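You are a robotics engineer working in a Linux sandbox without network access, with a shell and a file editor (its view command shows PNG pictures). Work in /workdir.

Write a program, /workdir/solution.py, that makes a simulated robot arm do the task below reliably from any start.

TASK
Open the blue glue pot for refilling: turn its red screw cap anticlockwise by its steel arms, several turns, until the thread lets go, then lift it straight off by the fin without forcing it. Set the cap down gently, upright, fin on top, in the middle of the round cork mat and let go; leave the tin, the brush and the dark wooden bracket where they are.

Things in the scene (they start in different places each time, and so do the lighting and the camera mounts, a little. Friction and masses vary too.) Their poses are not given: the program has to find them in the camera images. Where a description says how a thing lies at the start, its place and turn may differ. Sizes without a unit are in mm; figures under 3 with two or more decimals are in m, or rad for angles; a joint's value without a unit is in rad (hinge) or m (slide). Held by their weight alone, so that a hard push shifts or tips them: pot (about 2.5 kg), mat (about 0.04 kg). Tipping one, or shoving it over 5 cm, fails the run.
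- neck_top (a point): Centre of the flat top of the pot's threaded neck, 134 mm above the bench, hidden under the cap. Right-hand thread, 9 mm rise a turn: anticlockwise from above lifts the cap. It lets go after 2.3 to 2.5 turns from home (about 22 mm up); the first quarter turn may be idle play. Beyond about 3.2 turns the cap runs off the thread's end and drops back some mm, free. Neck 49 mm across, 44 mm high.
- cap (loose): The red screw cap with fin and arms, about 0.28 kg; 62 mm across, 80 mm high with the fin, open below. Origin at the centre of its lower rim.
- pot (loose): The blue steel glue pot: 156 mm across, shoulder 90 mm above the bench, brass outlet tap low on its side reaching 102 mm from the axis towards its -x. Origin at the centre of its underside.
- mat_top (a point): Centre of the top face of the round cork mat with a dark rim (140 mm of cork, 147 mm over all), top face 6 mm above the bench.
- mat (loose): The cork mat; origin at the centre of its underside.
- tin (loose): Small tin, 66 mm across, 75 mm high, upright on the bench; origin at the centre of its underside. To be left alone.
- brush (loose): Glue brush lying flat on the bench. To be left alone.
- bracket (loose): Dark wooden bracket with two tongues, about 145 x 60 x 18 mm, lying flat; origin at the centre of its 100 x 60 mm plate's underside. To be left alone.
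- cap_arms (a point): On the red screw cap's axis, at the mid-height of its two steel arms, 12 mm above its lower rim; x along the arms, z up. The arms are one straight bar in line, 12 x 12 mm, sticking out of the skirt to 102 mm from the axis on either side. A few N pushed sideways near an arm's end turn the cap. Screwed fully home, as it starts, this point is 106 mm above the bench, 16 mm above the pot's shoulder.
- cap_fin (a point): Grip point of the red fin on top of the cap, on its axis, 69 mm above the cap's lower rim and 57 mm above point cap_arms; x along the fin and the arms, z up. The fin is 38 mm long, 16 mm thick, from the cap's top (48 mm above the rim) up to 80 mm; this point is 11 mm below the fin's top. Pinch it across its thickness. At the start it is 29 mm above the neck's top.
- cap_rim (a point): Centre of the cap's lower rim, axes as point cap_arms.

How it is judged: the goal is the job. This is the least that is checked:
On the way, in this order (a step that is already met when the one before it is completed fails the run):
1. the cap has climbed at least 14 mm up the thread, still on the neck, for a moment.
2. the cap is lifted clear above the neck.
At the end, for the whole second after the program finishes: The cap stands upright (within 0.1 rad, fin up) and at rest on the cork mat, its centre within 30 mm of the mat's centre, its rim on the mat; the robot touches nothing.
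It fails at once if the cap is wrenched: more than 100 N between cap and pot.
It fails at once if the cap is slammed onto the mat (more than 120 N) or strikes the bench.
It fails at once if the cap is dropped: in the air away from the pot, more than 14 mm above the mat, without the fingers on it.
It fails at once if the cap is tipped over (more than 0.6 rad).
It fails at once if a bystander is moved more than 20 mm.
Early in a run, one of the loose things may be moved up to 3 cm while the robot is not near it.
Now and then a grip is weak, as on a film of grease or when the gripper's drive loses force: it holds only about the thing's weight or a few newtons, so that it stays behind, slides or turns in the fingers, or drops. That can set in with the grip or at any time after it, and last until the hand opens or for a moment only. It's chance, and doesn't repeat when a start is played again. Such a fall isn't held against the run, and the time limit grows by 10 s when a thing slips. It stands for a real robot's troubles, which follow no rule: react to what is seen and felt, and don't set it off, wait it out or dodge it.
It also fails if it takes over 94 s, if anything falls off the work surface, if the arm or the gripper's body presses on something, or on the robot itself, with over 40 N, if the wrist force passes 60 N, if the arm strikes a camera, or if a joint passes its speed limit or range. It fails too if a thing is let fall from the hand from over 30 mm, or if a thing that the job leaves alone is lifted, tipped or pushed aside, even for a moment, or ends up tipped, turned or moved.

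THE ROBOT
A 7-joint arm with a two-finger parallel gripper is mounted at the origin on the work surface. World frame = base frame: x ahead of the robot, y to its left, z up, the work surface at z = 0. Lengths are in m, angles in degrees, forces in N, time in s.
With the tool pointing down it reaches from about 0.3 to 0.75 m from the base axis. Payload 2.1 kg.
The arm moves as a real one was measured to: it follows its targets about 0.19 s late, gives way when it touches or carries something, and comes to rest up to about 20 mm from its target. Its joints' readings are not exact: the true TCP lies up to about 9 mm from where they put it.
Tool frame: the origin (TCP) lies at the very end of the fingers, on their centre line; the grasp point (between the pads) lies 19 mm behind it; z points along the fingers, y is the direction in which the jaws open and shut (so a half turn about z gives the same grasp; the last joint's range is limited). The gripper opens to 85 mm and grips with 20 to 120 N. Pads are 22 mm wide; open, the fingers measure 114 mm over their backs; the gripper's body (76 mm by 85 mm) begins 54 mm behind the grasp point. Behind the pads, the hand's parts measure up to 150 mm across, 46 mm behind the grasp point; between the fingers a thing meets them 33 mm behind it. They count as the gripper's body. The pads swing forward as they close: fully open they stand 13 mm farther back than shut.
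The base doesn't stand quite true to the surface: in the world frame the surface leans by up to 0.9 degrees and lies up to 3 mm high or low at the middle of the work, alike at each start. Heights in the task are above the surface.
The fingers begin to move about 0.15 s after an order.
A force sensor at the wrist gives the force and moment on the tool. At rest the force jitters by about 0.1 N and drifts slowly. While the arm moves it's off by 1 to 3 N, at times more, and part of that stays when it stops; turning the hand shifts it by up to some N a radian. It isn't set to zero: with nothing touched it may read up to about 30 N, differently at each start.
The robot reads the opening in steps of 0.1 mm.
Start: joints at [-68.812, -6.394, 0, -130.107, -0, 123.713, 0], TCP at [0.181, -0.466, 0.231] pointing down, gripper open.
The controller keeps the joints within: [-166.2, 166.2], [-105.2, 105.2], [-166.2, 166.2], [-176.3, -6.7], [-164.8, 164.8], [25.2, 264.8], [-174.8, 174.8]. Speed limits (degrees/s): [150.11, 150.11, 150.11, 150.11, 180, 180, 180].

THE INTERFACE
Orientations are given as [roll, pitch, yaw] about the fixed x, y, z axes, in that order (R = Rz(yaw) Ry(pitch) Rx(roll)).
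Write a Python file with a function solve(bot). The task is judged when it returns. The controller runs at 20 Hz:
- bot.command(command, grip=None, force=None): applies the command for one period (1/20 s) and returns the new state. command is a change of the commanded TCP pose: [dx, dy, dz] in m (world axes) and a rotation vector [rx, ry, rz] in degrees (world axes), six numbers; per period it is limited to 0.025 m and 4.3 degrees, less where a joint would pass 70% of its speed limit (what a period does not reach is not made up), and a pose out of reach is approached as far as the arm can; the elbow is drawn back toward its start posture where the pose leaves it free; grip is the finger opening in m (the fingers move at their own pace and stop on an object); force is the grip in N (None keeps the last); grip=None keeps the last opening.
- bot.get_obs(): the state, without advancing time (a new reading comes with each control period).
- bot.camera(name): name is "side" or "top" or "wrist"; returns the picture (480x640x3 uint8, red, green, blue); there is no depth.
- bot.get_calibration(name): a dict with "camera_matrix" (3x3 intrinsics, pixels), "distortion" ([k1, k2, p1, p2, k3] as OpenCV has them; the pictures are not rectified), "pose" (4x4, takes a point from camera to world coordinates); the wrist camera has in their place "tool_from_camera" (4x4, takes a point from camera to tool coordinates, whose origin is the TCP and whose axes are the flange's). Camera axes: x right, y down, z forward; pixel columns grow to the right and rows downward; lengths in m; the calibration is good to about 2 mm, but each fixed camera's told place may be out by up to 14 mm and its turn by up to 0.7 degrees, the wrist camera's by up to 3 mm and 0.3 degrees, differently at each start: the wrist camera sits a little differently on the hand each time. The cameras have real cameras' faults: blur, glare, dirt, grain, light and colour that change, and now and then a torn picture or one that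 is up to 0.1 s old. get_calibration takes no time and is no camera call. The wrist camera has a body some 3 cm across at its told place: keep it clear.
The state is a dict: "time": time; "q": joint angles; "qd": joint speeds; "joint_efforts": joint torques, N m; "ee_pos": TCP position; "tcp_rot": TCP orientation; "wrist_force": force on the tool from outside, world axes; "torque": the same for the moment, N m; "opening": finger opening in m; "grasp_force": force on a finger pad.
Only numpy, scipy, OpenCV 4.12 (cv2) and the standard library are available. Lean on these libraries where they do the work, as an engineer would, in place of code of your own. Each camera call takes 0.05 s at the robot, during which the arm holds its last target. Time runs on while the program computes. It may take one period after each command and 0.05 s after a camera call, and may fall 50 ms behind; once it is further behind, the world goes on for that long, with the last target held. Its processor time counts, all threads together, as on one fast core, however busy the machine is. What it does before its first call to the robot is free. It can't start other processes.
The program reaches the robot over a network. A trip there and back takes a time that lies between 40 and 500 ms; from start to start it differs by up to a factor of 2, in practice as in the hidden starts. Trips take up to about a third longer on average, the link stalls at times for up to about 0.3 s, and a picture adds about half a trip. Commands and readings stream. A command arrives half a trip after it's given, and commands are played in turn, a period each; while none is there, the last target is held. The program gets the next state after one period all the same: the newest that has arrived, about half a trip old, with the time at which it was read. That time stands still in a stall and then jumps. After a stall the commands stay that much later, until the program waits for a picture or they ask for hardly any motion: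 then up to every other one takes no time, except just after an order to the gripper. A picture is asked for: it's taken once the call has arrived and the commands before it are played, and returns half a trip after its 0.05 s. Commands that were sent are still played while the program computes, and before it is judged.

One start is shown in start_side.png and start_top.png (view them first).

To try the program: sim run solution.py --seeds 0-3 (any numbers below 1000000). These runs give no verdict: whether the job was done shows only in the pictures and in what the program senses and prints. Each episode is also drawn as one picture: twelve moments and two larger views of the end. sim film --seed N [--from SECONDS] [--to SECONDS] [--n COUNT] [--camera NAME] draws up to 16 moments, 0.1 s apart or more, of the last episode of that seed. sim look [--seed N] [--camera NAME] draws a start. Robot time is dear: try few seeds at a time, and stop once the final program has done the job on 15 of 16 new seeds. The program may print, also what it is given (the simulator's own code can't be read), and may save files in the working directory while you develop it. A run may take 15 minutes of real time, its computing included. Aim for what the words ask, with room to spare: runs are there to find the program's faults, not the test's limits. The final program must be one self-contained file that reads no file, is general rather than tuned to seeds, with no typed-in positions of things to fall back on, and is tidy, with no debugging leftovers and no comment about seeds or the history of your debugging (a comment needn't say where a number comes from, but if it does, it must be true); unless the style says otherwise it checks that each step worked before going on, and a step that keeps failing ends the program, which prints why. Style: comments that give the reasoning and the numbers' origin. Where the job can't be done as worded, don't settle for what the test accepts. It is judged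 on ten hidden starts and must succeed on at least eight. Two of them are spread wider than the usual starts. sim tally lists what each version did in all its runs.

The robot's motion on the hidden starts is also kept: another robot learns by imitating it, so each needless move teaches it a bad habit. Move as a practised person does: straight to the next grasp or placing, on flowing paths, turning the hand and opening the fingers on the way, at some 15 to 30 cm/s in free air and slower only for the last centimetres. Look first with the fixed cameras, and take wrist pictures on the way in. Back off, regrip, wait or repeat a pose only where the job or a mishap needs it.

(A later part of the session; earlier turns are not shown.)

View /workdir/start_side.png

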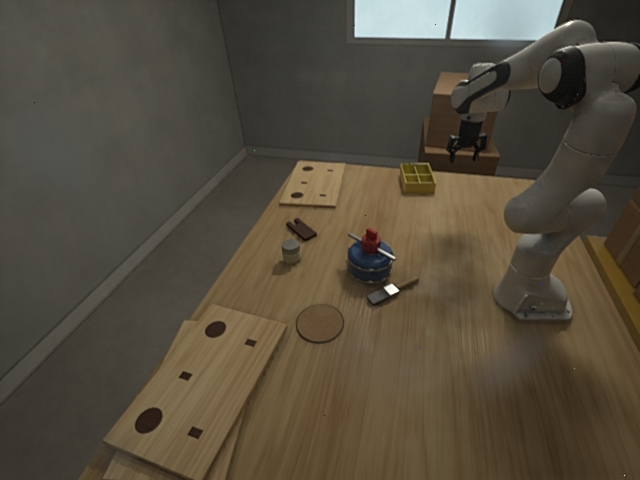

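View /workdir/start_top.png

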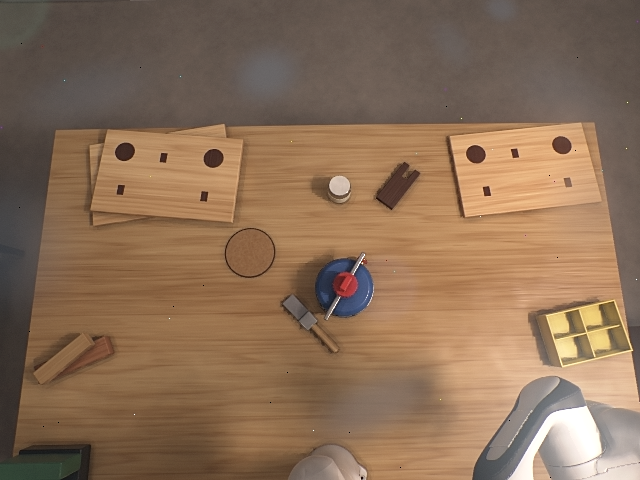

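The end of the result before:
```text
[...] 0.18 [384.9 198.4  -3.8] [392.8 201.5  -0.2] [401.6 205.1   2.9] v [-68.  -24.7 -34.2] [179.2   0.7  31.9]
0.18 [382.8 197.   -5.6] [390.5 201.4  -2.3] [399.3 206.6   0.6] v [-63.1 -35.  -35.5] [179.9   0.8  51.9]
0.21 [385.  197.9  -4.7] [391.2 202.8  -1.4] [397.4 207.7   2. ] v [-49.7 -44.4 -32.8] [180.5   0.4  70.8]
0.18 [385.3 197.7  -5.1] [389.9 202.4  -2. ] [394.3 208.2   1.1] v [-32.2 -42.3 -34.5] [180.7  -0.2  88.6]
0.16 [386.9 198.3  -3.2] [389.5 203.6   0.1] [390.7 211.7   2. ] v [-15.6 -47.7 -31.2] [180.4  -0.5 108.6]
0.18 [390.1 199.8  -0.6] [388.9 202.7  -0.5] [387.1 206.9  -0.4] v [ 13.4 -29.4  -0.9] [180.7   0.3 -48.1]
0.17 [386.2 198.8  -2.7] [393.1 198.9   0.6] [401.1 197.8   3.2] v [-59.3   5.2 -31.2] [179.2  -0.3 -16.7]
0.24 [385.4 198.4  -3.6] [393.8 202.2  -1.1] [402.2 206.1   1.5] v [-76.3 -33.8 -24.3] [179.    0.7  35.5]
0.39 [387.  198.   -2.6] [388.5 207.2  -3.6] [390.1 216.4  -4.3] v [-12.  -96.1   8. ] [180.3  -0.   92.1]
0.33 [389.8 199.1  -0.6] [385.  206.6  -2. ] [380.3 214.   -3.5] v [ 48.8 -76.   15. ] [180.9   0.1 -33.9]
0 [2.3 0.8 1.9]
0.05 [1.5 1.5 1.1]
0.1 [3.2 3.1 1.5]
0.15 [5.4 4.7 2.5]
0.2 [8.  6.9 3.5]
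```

```bash
cd /workdir; cp solution.py dev/v1.py; python3 - <<'E'
s=open('solution.py').read()
def between(a,b,new):
    global s
    i=s.index(a); j=s.index(b,i) if b else len(s); s=s[:i]+new+s[j:]
def rep(a,b):
    global s
    assert s.count(a)==1,a
    s=s.replace(a,b)
between('# ---- Choices','class Failure','''# ---- Choices ----------------------------------------------------------------
# The thread has let go by 2.5 turns.  Stepwise trials showed that from about 2.7
# too little of it is left to bear the cap, which then rocks over by 10 to 15 degrees.
FREE_TURNS = 2.5
TURNS = 2.59
CRANK_RADIUS = 0.089        # 13 mm inside the arm's end; keeps the knuckles off the fin
CRANK_HEIGHT = 0.003        # fingertips above the cap's rim, 3 mm below the arm's underside
TOUCH_ANGLE = 0.17          # the finger trails the arm by (6 + about 9 mm) / CRANK_RADIUS
ENTRY_ANGLE = 0.45          # it comes down 25 mm farther back than that
GRIP_HEIGHT = CAP_TOP + 0.006   # fingertips above the rim: 26 mm of fin between the pads
LOOK_HEIGHT = FIN_TOP + 0.040   # fingertips above the rim for a picture of the whole cap
CARRY_RIM = NECK_TOP + 0.030    # clears the neck even if the fin slides all those 26 mm
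GRIP_FORCE = 70.0
OPEN = 0.050                # 17 mm of room on each side of the 16 mm fin
EMPTY = 0.007               # an opening below this means that the fin is gone
FREE_SPEED = 0.30
CRANK_SPEED = 0.17
TOUCH_SPEED = 0.035
ACCELERATION = 0.7
TURN_LEVER = 0.24           # a rad of the hand's turn is paced as this much path: 72 deg/s at most

# Centre of the lower rim, direction of the arms, lean as an [x, y] rotation vector.
Cap = namedtuple("Cap", "rim angle lean", defaults=[(0.0, 0.0)])


''')
rep('''def nearest_half_turn(''','''def apart(a, b):
    """Distance along the bench."""
    return np.hypot(a[0] - b[0], a[1] - b[1])


def orientation(yaw, lean):
    return Rotation.from_rotvec([*lean, 0]) * Rotation.from_rotvec([0, 0, yaw])


def on_cap(cap, points):
    """World place of points given in the cap's own frame."""
    return cap.rim + orientation(cap.angle, cap.lean).apply(points)


def nearest_half_turn(''')
rep('''circle(CAP_RADIUS, CAP_TOP)])
''','''circle(CAP_RADIUS, CAP_TOP)])
FIN_CORNERS = np.array([[x, y, z] for x in (-0.019, 0.019) for y in (-0.008, 0.008) for z in (CAP_TOP, FIN_TOP)])
''')
rep("self.red = (r - 2 * g + b) / self.total","self.red = (r - g - np.abs(g - b)) / self.total     # about 0 for wood and cork")
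rep("np.hypot(*(point - near)[:2]) > within","apart(point, near) > within")
between('def fit_outlines','def find_bar','''def fit_outline(view, channel, outline_at, guess, hidden=None):
    """Fit outline_at(x) to the picture's edges.  x is a position, then perhaps a lean.

    The known size gives the distance, hence the height.  Edge pixels that
    hidden(x, pixels) marks are left out.  Returns None unless a good share of
    the silhouette (28 of some 72 points) ends up within 2 pixels of an edge.
    """
    def misses(x):
        # The last term is a weak pull towards upright: 1 pixel for 20 degrees.
        return np.r_[(edge * normal).sum(1) - (view.project(outline_at(x)) @ normal.T).max(0), 3 * x[3:]]

    x = np.array(guess)
    for reach, loss in ((24, "soft_l1"), (12, "cauchy"), (6, "cauchy")):
        edge, normal = outline_edges(view, channel, outline_at(x), reach)
        if hidden:
            keep = ~hidden(x, edge)
            edge, normal = edge[keep], normal[keep]
        if len(edge) < 12:
            return None
        fit = least_squares(misses, x, loss=loss, x_scale=[0.001, 0.001, 0.001, 0.02, 0.02][:len(x)],
                            ftol=1e-2, max_nfev=12)
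        x = fit.x
    return x if np.sum(np.abs(fit.fun) < 2) >= 28 else None


def fit_pot(view, guess):
    # Clipped, so that shading within the blue makes no edges.
    return fit_outline(view, np.clip(view.blue, -0.12, 0.12), lambda x: POT_OUTLINE + x, guess)


def fit_cap(view, guess, may_lean=True):
    def cap_at(x):
        return Cap(x[:3], guess.angle, x[3:] if may_lean else guess.lean)

    def behind_fin(x, pixels):
        fin = cv2.convexHull(view.project(on_cap(cap_at(x), FIN_CORNERS)).astype(np.float32))
        return np.array([cv2.pointPolygonTest(fin, tuple(p), True) > -4 for p in pixels], bool)

    x = fit_outline(view, (view.rgb[..., 0] - view.rgb[..., 1]) / 255, lambda x: on_cap(cap_at(x), CAP_OUTLINE),
                    np.r_[guess.rim, guess.lean] if may_lean else guess.rim, behind_fin)
    return None if x is None else cap_at(x)


def find_cap(view, rim_height, near=None, within=np.inf):
    """Rough centre of the cap's rim, if it is at about this height."""
    middle = 0.04
    point = find_blob(view, view.red > 0.2, CAP_RADIUS, rim_height + middle, near, within)
    return None if point is None else point - up(middle)


''')
rep("grid)[0] < 0.15","grid)[0] < 0.25")
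between('# Motion.  A pose','def curve','''# Motion.  A pose is [x, y, z, yaw, lean about x, lean about y]; at no lean the
# hand points straight down.
# =============================================================================

def pose(point, yaw=0.0, lean=(0.0, 0.0)):
    return np.r_[point, yaw, lean]


def raised(start, height):
    return start + pose(up(height))


''')
rep("* [1, 1, 1, YAW_LEVER]","* np.repeat([1, TURN_LEVER], 3)")
rep('''        self.trim = np.zeros(3)
''','''        self.trim = np.zeros(3)
        self.speed = 0.0
''')
between('        change = target + pose','    def off_path','''        wanted = target + pose(self.trim + lead)
        # Stay inside the controller's limits for a period: what it cuts off is lost.
        change = wanted - self.sent
        wanted = self.sent + change / max(1, np.linalg.norm(change[:3]) / 0.024,
                                          np.linalg.norm(change[3:]) / np.radians(4.2))
        turn = orientation(wanted[3], wanted[4:]) * orientation(self.sent[3], self.sent[4:]).inv()
        before = self.state
        self.state = self.bot.command([*(wanted - self.sent)[:3], *turn.as_rotvec(degrees=True)],
                                      grip=grip, force=GRIP_FORCE)
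        self.sent, self.target = wanted, np.array(target)
        self.trail.append(self.target[:3])
        elapsed = self.state["time"] - before["time"]
        if elapsed > 0:                         # a stalled link repeats its last reading
            self.speed = np.linalg.norm(self.position - before["ee_pos"]) / elapsed
            self.forces.append(np.array(self.state["wrist_force"]))
            if trim:                            # 2 /s: well damped for the loop's 0.35 s delay
                self.trim = np.clip(self.trim + 0.1 * self.off_path(), -0.03, 0.03)

''')
between('    def follow','    def hold','''    def follow(self, path, speed=FREE_SPEED, stop=None, **options):
        """Run a path; False if stop() cut it short."""
        for target in pace(path, speed):
            self.step(target, **options)
            if stop and stop():
                return False
        return True

''')
rep('''    def step(self, target, grip=None, trim=True):
''','''    def step(self, target, grip=None, trim=True):
        """One period.  grip is an opening, or a function of the target that gives one."""
''')
rep("grip=grip, force=GRIP_FORCE","grip=grip(target) if callable(grip) else grip, force=GRIP_FORCE")
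rep("self.step(pose(self.position, self.target[3]), trim=False)","self.step(np.r_[self.position, self.target[3:]], trim=False)")
rep('''    def look(self, name):
''','''    def look(self, name):
        if name == "wrist":
            # A picture's age is known to 0.1 s at best.  Ask for it when the arm is
            # about to arrive: it will then have all but stopped at the exposure.
            self.hold(0.8, until=lambda: self.speed < 0.05 and np.linalg.norm(self.position - self.target[:3]) < 0.012)
''')
rep('''        # The fingers fill the picture below row 300.
        return View(image, calibration, tool @ calibration["tool_from_camera"], last_row=300)''','''        # The fingertips reach up to row 300; open, they leave the middle free.
        last_row = 345 if self.state["opening"] > 0.04 else 300
        return View(image, calibration, tool @ calibration["tool_from_camera"], last_row)''')
between('class Job:',None,'''class Job:
    def __init__(self, bot):
        self.arm = Arm(bot)
        self.pot = None         # centre of its underside
        self.mat = None         # centre of its top
        self.clutter = None
        self.turns = 0.0        # from home

    def report(self, text):
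        print(f"{self.arm.state['time']:5.1f} s  {text}")

    # ---- Looking -------------------------------------------------------------

    def survey(self):
        """Rough places of pot and mat from the fixed cameras; returns the arms' direction."""
        for name in ("top", "side") * 3:
            view = self.arm.look(name)
            if self.pot is None:
                self.pot = find_pot(view)
                angle = None if self.pot is None else find_bar(view, self.pot + up(HOME_RIM))
            if self.mat is None:
                self.mat = find_mat(view, np.array([0.5, 0, MAT_TOP]), (0.28, 0.5), 0.003)
                self.clutter = None if self.mat is None else clutter_round(view, self.mat)
            if self.pot is not None and self.mat is not None:
                return angle
        raise Failure("the fixed cameras show no " + ("pot" if self.pot is None else "mat"))

    def approach_pot(self, angle):
        """Fly to where the way down to an arm begins, and measure the closed pot from there."""
        arm = self.arm
        yaw = azimuth(self.pot)
        if angle is not None:
            yaw = nearest_half_turn(angle - ENTRY_ANGLE, yaw)
        for _ in range(4):
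            # Here the whole pot is in the picture, clear of the fingers.
            arm.follow(curve(arm.target, pose(self.pot + 0.035 * heading(yaw) + up(0.25), yaw)), grip=0.0)
            view = arm.look("wrist")
            rough = find_pot(view, self.pot, 0.12)
            if rough is None:
                continue
            fine = fit_pot(view, rough)
            # Arm and bench together can be some 15 mm out in height, not more.
            if fine is None or abs(fine[2]) > 0.02:
                self.pot = rough
                continue
            self.pot = fine
            angle = find_bar(view, self.pot + up(HOME_RIM))
            if angle is not None:
                return Cap(self.pot + up(HOME_RIM), angle)
        raise Failure("the wrist camera cannot make out the pot")

    def on_neck(self, cap):
        return apart(cap.rim, self.pot) < 0.02 and cap.rim[2] > self.pot[2] + HOME_RIM - 0.01

    def see_cap(self, expected):
        """The cap from a wrist picture, if it stands near the expected centre of its rim."""
        view = self.arm.look("wrist")
        rough = find_cap(view, expected[2], expected, 0.08)
        if rough is None:
            return None
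        cap = fit_cap(view, Cap(rough, find_bar(view, rough) or self.arm.target[3]))
        if cap is None:
            return None
        if self.on_neck(cap):
            # The skirt mirrors the blue pot, which can spoil the fitted lean, but the
            # top's centre is sure.  The rim is on the neck, so those two give the lean.
            pot = fit_pot(view, self.pot)
            if pot is not None and apart(pot, cap.rim) < 0.02:
                self.pot[:2] = pot[:2]
            top = on_cap(cap, up(CAP_TOP))
            axis = np.append(top[:2] - self.pot[:2], CAP_TOP)
            axis /= np.linalg.norm(axis)
            cap = Cap(top - CAP_TOP * axis, cap.angle, np.cross([0, 0, 1], axis)[:2])
        angle = find_bar(view, cap.rim)
        if angle is None:
            return None
        cap = cap._replace(angle=nearest_half_turn(angle, self.arm.target[3]))
        # The cap's 3 mm of play on the neck looks like up to 6 degrees of lean.
        if np.linalg.norm(cap.lean) < np.radians(6.5):
            cap = Cap(on_cap(cap, up(CAP_TOP)) - up(CAP_TOP), cap.angle)
        return cap

    def locate_cap(self, expected):
        """The cap's pose.  If it isn't under the hand, search for it and go there."""
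        arm = self.arm
        for attempt in range(5):
            cap = self.see_cap(expected)
            if cap is not None:
                if np.linalg.norm(cap.lean) > 0.6:
                    raise Failure("the cap lies on its side")
                return cap
            if attempt == 0:
                continue                        # it may have been just a bad picture
            for name in ("wrist", "top", "side"):
                view = arm.look(name)
                on_pot = find_cap(view, self.pot[2] + NECK_TOP - 0.02, self.pot, 0.035)
                found = find_cap(view, self.pot[2]) if on_pot is None else on_pot
                if found is not None:
                    expected = found
                    break
            self.hover(expected)
        raise Failure("the cap cannot be found standing anywhere")

    def hover(self, rim):
        """Take the open hand to where it can see a cap at this place, keeping over the pot's top."""
        arm = self.arm
        there = pose(rim + up(LOOK_HEIGHT), arm.target[3])
        height = max(there[2], arm.target[2])
        if apart(there, arm.target) > 0.04:
            height = max(height, self.pot[2] + CARRY_RIM + GRIP_HEIGHT)
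        arm.follow(curve(arm.target, raised(arm.target, height - arm.target[2]),
                         raised(there, height - there[2]), there), grip=OPEN)

    # ---- Unscrewing ------------------------------------------------------------

    def crank(self, cap, turns):
        """Down behind an arm, round and round, and up over the fin, in one movement."""
        arm = self.arm
        start = nearest_half_turn(cap.angle, arm.target[3] + ENTRY_ANGLE)
        sweep = np.arange(-ENTRY_ANGLE, turns * TURN - TOUCH_ANGLE, 0.02)
        # The tip climbs with the thread, a little late for its idle play.
        climb = PITCH * np.maximum(sweep / TURN - 0.1, 0)
        base = np.append(self.pot[:2], cap.rim[2])
        points = base + np.c_[CRANK_RADIUS * np.cos(start + sweep),
                              CRANK_RADIUS * np.sin(start + sweep), CRANK_HEIGHT + climb]
        # Meanwhile the hand drifts round to the yaw that the fin will have.
        last_yaw = nearest_half_turn(start + turns * TURN, azimuth(self.pot))
        helix = np.c_[points, np.linspace(arm.target[3], last_yaw, len(sweep)), np.zeros((len(sweep), 2))]

        behind = helix[0] - pose(0.012 * heading(start - ENTRY_ANGLE + np.pi / 2))
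        way_in = curve(arm.target, raised(behind, 0.11), behind, helix[0])[:-1]
        rim = base + up(climb[-1])
        over = pose(rim + up(LOOK_HEIGHT), last_yaw)
        # Rising 4 mm behind the arm, the finger doesn't drag it up.
        clear = raised(helix[-1] - pose(0.004 * heading(start + sweep[-1] + np.pi / 2)), 0.015)
        way_out = curve(helix[-1], clear, raised(clear, over[2] - clear[2]), over)[1:]
        # Slow until the finger has met the arm, and again at the end so that the cap doesn't spin on.
        push = np.minimum(np.interp(sweep, [-TOUCH_ANGLE, 0.4], [0.06, CRANK_SPEED]),
                          np.interp(sweep[-1] - sweep, [0, 0.6], [0.04, CRANK_SPEED]))
        speed = np.r_[np.interp(way_in[:, 2] - helix[0, 2], [0.01, 0.06], [0.06, FREE_SPEED]),
                      push, np.full(len(way_out), FREE_SPEED)]

        def grip(target):
            leaving = abs(target[3] - last_yaw) < 1e-6 and target[2] > helix[-1, 2] + 0.04
            return OPEN if leaving else 0.0

        # Turning takes about 1 N; 12 N is about what would shove the 2.5 kg pot.
        free = arm.force(6)
        if not arm.follow(np.vstack([way_in, helix, way_out]), speed, grip=grip,
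                          stop=lambda: np.linalg.norm(arm.force(3) - free) > 12):
            self.report("the finger is blocked: coming up for another look")
            arm.relax()
            arm.follow(curve(arm.target, raised(arm.target, over[2] - arm.target[2]), over), 0.2)
            arm.hold(0.4, grip=OPEN)
        return rim

    def unscrew(self, cap):
        """Crank until the cap is seen to be far enough round; returns its pose."""
        for _ in range(4):
            if not self.on_neck(cap):
                return cap
            first_angle, first_turns = cap.angle, self.turns
            cap = self.locate_cap(self.crank(cap, TURNS - self.turns))
            # The arms give the count exactly but for half turns; the rise, good to some
            # 3 mm, tells if those are grossly short.  The guarded lift is the last check.
            rise = cap.rim[2] - self.pot[2] - HOME_RIM
            rough = TURNS if rise > (TURNS - 0.7) * PITCH else rise / PITCH
            turned = nearest_half_turn(cap.angle - first_angle, (rough - first_turns) * TURN)
            self.turns = first_turns + turned / TURN
            self.report(f"cap {self.turns:.2f} turns from home, {rise * 1000:.0f} mm up, "
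                        f"leaning {np.degrees(np.linalg.norm(cap.lean)):.0f} degrees")
            if self.turns > FREE_TURNS:
                return cap
        raise Failure("the cap does not turn far enough")

    # ---- Moving the cap ----------------------------------------------------------

    def holding(self):
        return self.arm.state["opening"] > EMPTY

    def release(self):
        """Open, and rise clear of the fin as soon as the pads have left it."""
        arm = self.arm
        if not arm.hold(1.5, until=lambda: arm.state["opening"] > 0.022, grip=OPEN, trim=False):
            raise Failure("the fingers do not open")
        rim = arm.target[:3] - up(GRIP_HEIGHT)
        arm.follow(curve(arm.target, pose(rim + up(LOOK_HEIGHT), arm.target[3])))
        return rim

    def pinch(self, cap):
        """Come down along the cap's axis and close on the fin; False if that went wrong."""
        arm = self.arm
        # Of the two equal grasps, the one nearer the middle of the last joint's range.
        yaw = cap.angle if abs(cap.angle - azimuth(cap.rim)) < 2.0 else nearest_half_turn(cap.angle, azimuth(cap.rim))
        above, there = (pose(on_cap(cap, up(GRIP_HEIGHT + h)), yaw, cap.lean) for h in (0.05, 0))
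        path = curve(arm.target, above, (above + there) / 2, there)
        free = arm.force(4)

        def bumped():
            return arm.force()[2] - free[2] > 5

        if arm.follow(path, np.interp(path[:, 2] - there[2], [0.008, 0.04], [0.05, 0.2]), stop=bumped, grip=OPEN):
            arm.hold(0.5, until=lambda: bumped() or np.linalg.norm(arm.position - there[:3]) < 0.003)
        if bumped():
            arm.relax()
            return False
        firm = arm.hold(1.5, until=lambda: arm.state["grasp_force"] > GRIP_FORCE / 2, grip=0.0, trim=False)
        return firm and EMPTY < arm.state["opening"] < 0.024

    def placing_yaw(self):
        """The arms overhang the mat by 30 mm, 12 mm above the bench: aim them at free ground."""
        here = self.arm.target
        yaws = azimuth(self.mat) + np.radians(np.arange(-120, 121))
        cost = self.clutter[np.round(np.degrees(yaws)).astype(int) % 180] + 0.04 * np.abs(yaws - here[3])
        return yaws[cost.argmin()]

    def lift_and_carry(self, cap):
        """Straight up and over to the mat.  Returns "carried", "stuck" or "lost"."""
        arm = self.arm
        start, yaw = arm.target.copy(), self.placing_yaw()
        # A leaning cap is righted about its rim in the first 10 mm of the rise.
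        level = pose(cap.rim + up(GRIP_HEIGHT + 0.01), start[3])
        top = raised(level, self.pot[2] + CARRY_RIM + GRIP_HEIGHT - level[2])
        over = pose(self.mat + up(0.10 + GRIP_HEIGHT), yaw)
        if not self.on_neck(cap) and apart(cap.rim, self.mat) < 0.08:
            top[2] = over[2]                    # no pot or tin to fly over
        rise = curve(start, level, top)
        swing = curve(top, raised(top, 0.015), raised(over, top[2] - over[2] + 0.015), over)[1:]
        speed = np.r_[np.interp(rise[:, 2] - start[2], [0.012, 0.035], [0.05, 0.2]), np.full(len(swing), FREE_SPEED)]
        free = arm.force(2)

        def stuck():
            # The cap weighs 2.7 N; 12 N is half of what would lift the pot.
            return arm.position[2] < start[2] + 0.02 and free[2] - arm.force()[2] > 12

        if arm.follow(np.vstack([rise, swing]), speed, stop=lambda: stuck() or not self.holding()):
            return "carried"
        if not self.holding():
            return "lost"
        arm.follow(curve(arm.target, start), 0.1, trim=False)
        return "stuck"

    def set_down(self):
        """Centre the cap on the mat and lower it until it is felt to stand; False if it is lost first."""
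        arm = self.arm
        hang = GRIP_HEIGHT
        for _ in range(3):
            view = arm.look("wrist")
            if not self.holding():
                return False
            mat = find_mat(view, self.mat, (0.07, 0.07), 0.002)
            if mat is not None:
                self.mat = mat
                break
        else:
            raise Failure("the wrist camera cannot make out the mat")
        # If the fin has slid in the pads, the rim will land that much sooner.
        held = fit_cap(view, Cap(arm.position - up(GRIP_HEIGHT), arm.target[3]), may_lean=False)
        slid = 0.02 if held is None else np.clip(arm.position[2] - held.rim[2] - hang, 0, 0.026)
        self.report(f"slid {slid} {held and held.rim - arm.position}")

        there = pose(self.mat + up(hang), arm.target[3])
        path = curve(arm.target, raised(there, 0.06), raised(there, 0.02), raised(there, -0.03))
        # The mat's height is known to about 10 mm from the pot's.
        speed = np.interp(path[:, 2] - there[2] - slid, [0.010, 0.06], [TOUCH_SPEED, 0.25])
        free = arm.force(4)

        def landed():
            # More than the 3 N that the sensor is off in motion; it includes the 2.7 N of weight.
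            return arm.force()[2] - free[2] > 4

        if arm.follow(path, speed, stop=lambda: landed() or not self.holding()) and not arm.hold(0.5, until=landed):
            raise Failure("no mat was felt under the cap")
        self.report(f"touch {arm.position - there[:3]}")
        arm.relax()
        return self.holding()

    def in_place(self, cap):
        # 20 mm leaves a third of the allowed 30 mm for the measurement.
        return apart(cap.rim, self.mat) < 0.02 and np.linalg.norm(cap.lean) < 0.2

    def run(self):
        cap = self.approach_pot(self.survey())
        self.mat[2] = self.pot[2] + MAT_TOP
        cap = self.unscrew(cap)
        for _ in range(6):
            outcome = self.lift_and_carry(cap) if self.pinch(cap) else "missed"
            if outcome == "carried" and not self.set_down():
                outcome = "lost"
            if outcome == "lost":
                self.report("the cap has slipped from the fingers")
                here = self.arm.position
                below = cap.rim if apart(here, cap.rim) < 0.02 else np.append(here[:2], self.pot[2])
                self.hover(below)
            else:
                below = self.release()
            cap = self.locate_cap(below)
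            if self.in_place(cap):
                self.report(f"done: the cap stands {apart(cap.rim, self.mat) * 1000:.0f} mm from the mat's centre")
                return
            if outcome == "stuck":
                # The finger must have missed one arm and taken up the other.
                self.report("the thread still holds: another half turn")
                self.turns -= 0.5
                cap = self.unscrew(cap)
            else:
                self.report("taking hold again")
        raise Failure("the cap keeps failing to reach the mat")


def solve(bot):
    try:
        Job(bot).run()
    except Failure as failure:
        print("Gave up:", failure)
''')
open('solution.py','w').write(s)
E
sim run dev/wrap.py --seeds 0-2; python3 dev/show.py 346063 318454 336690
```

View /workdir/pics/p.png

View /workdir/pics/w.png

```text
seed 0: ran (59.64 s, 0.17 s of it while the program computed)
  peaks (forces smoothed over 0.04 s; joint_speed as a share of its limit): {'wrist_N': 9.27, 'joint_speed': 0.43}
  printed:
     16.3 s  cap 2.62 turns from home, 27 mm up, leaning 8 degrees
     22.1 s  slid 0.02 None
     24.0 s  touch [0.0019 0.0005 0.0118]
     26.1 s  taking hold again
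     32.4 s  slid 0.02 None
     33.3 s  touch [ 0.0015 -0.002   0.0364]
     34.8 s  taking hold again
     39.0 s  slid 0.02 None
     41.0 s  touch [ 0.0027 -0.0009 -0.0002]
     42.4 s  taking hold again
     48.3 s  slid 0.02 None
     49.1 s  touch [-0.0013 -0.0005  0.0404]
     50.7 s  taking hold again
     54.8 s  slid 0.02 None
     56.6 s  touch [ 0.0004 -0.      0.0019]
    Gave up: the cap lies on its side
    tag 346063
seed 1: ran (38.75 s, 0.2 s of it while the program computed)
  peaks (forces smoothed over 0.04 s; joint_speed as a share of its limit): {'wrist_N': 8.59, 'joint_speed': 0.68}
  printed:
     14.7 s  cap 2.60 turns from home, 24 mm up, leaning 0 degrees
     19.4 s  slid 0.02 None
     21.2 s  touch [ 0.0005 -0.0001  0.0064]
     22.7 s  taking hold again
     28.0 s  slid 0.02 None
     29.1 s  touch [-0.002  -0.0007  0.0332]
     30.5 s  taking hold again
     34.0 s  slid 0.02 None
     35.9 s  touch [0.0013 0.0003 0.0006]
     37.4 s  done: the cap stands 7 mm from the mat's centre
    tag 318454
seed 2: ran (25.97 s, 0.16 s of it while the program computed)
  peaks (forces smoothed over 0.04 s; joint_speed as a share of its limit): {'wrist_N': 6.33, 'joint_speed': 0.26}
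  printed:
     16.2 s  cap 2.61 turns from home, 17 mm up, leaning 0 degrees
     20.9 s  slid 0.02 None
     22.9 s  touch [0.0001 0.0007 0.0008]
     24.6 s  done: the cap stands 3 mm from the mat's centre
    tag 336690
seed 0 drawn, picture: /workdir/pics/film_25_0.png
seed 1 drawn, picture: /workdir/pics/film_25_1.png
seed 2 drawn, picture: /workdir/pics/film_25_2.png
3 run
```

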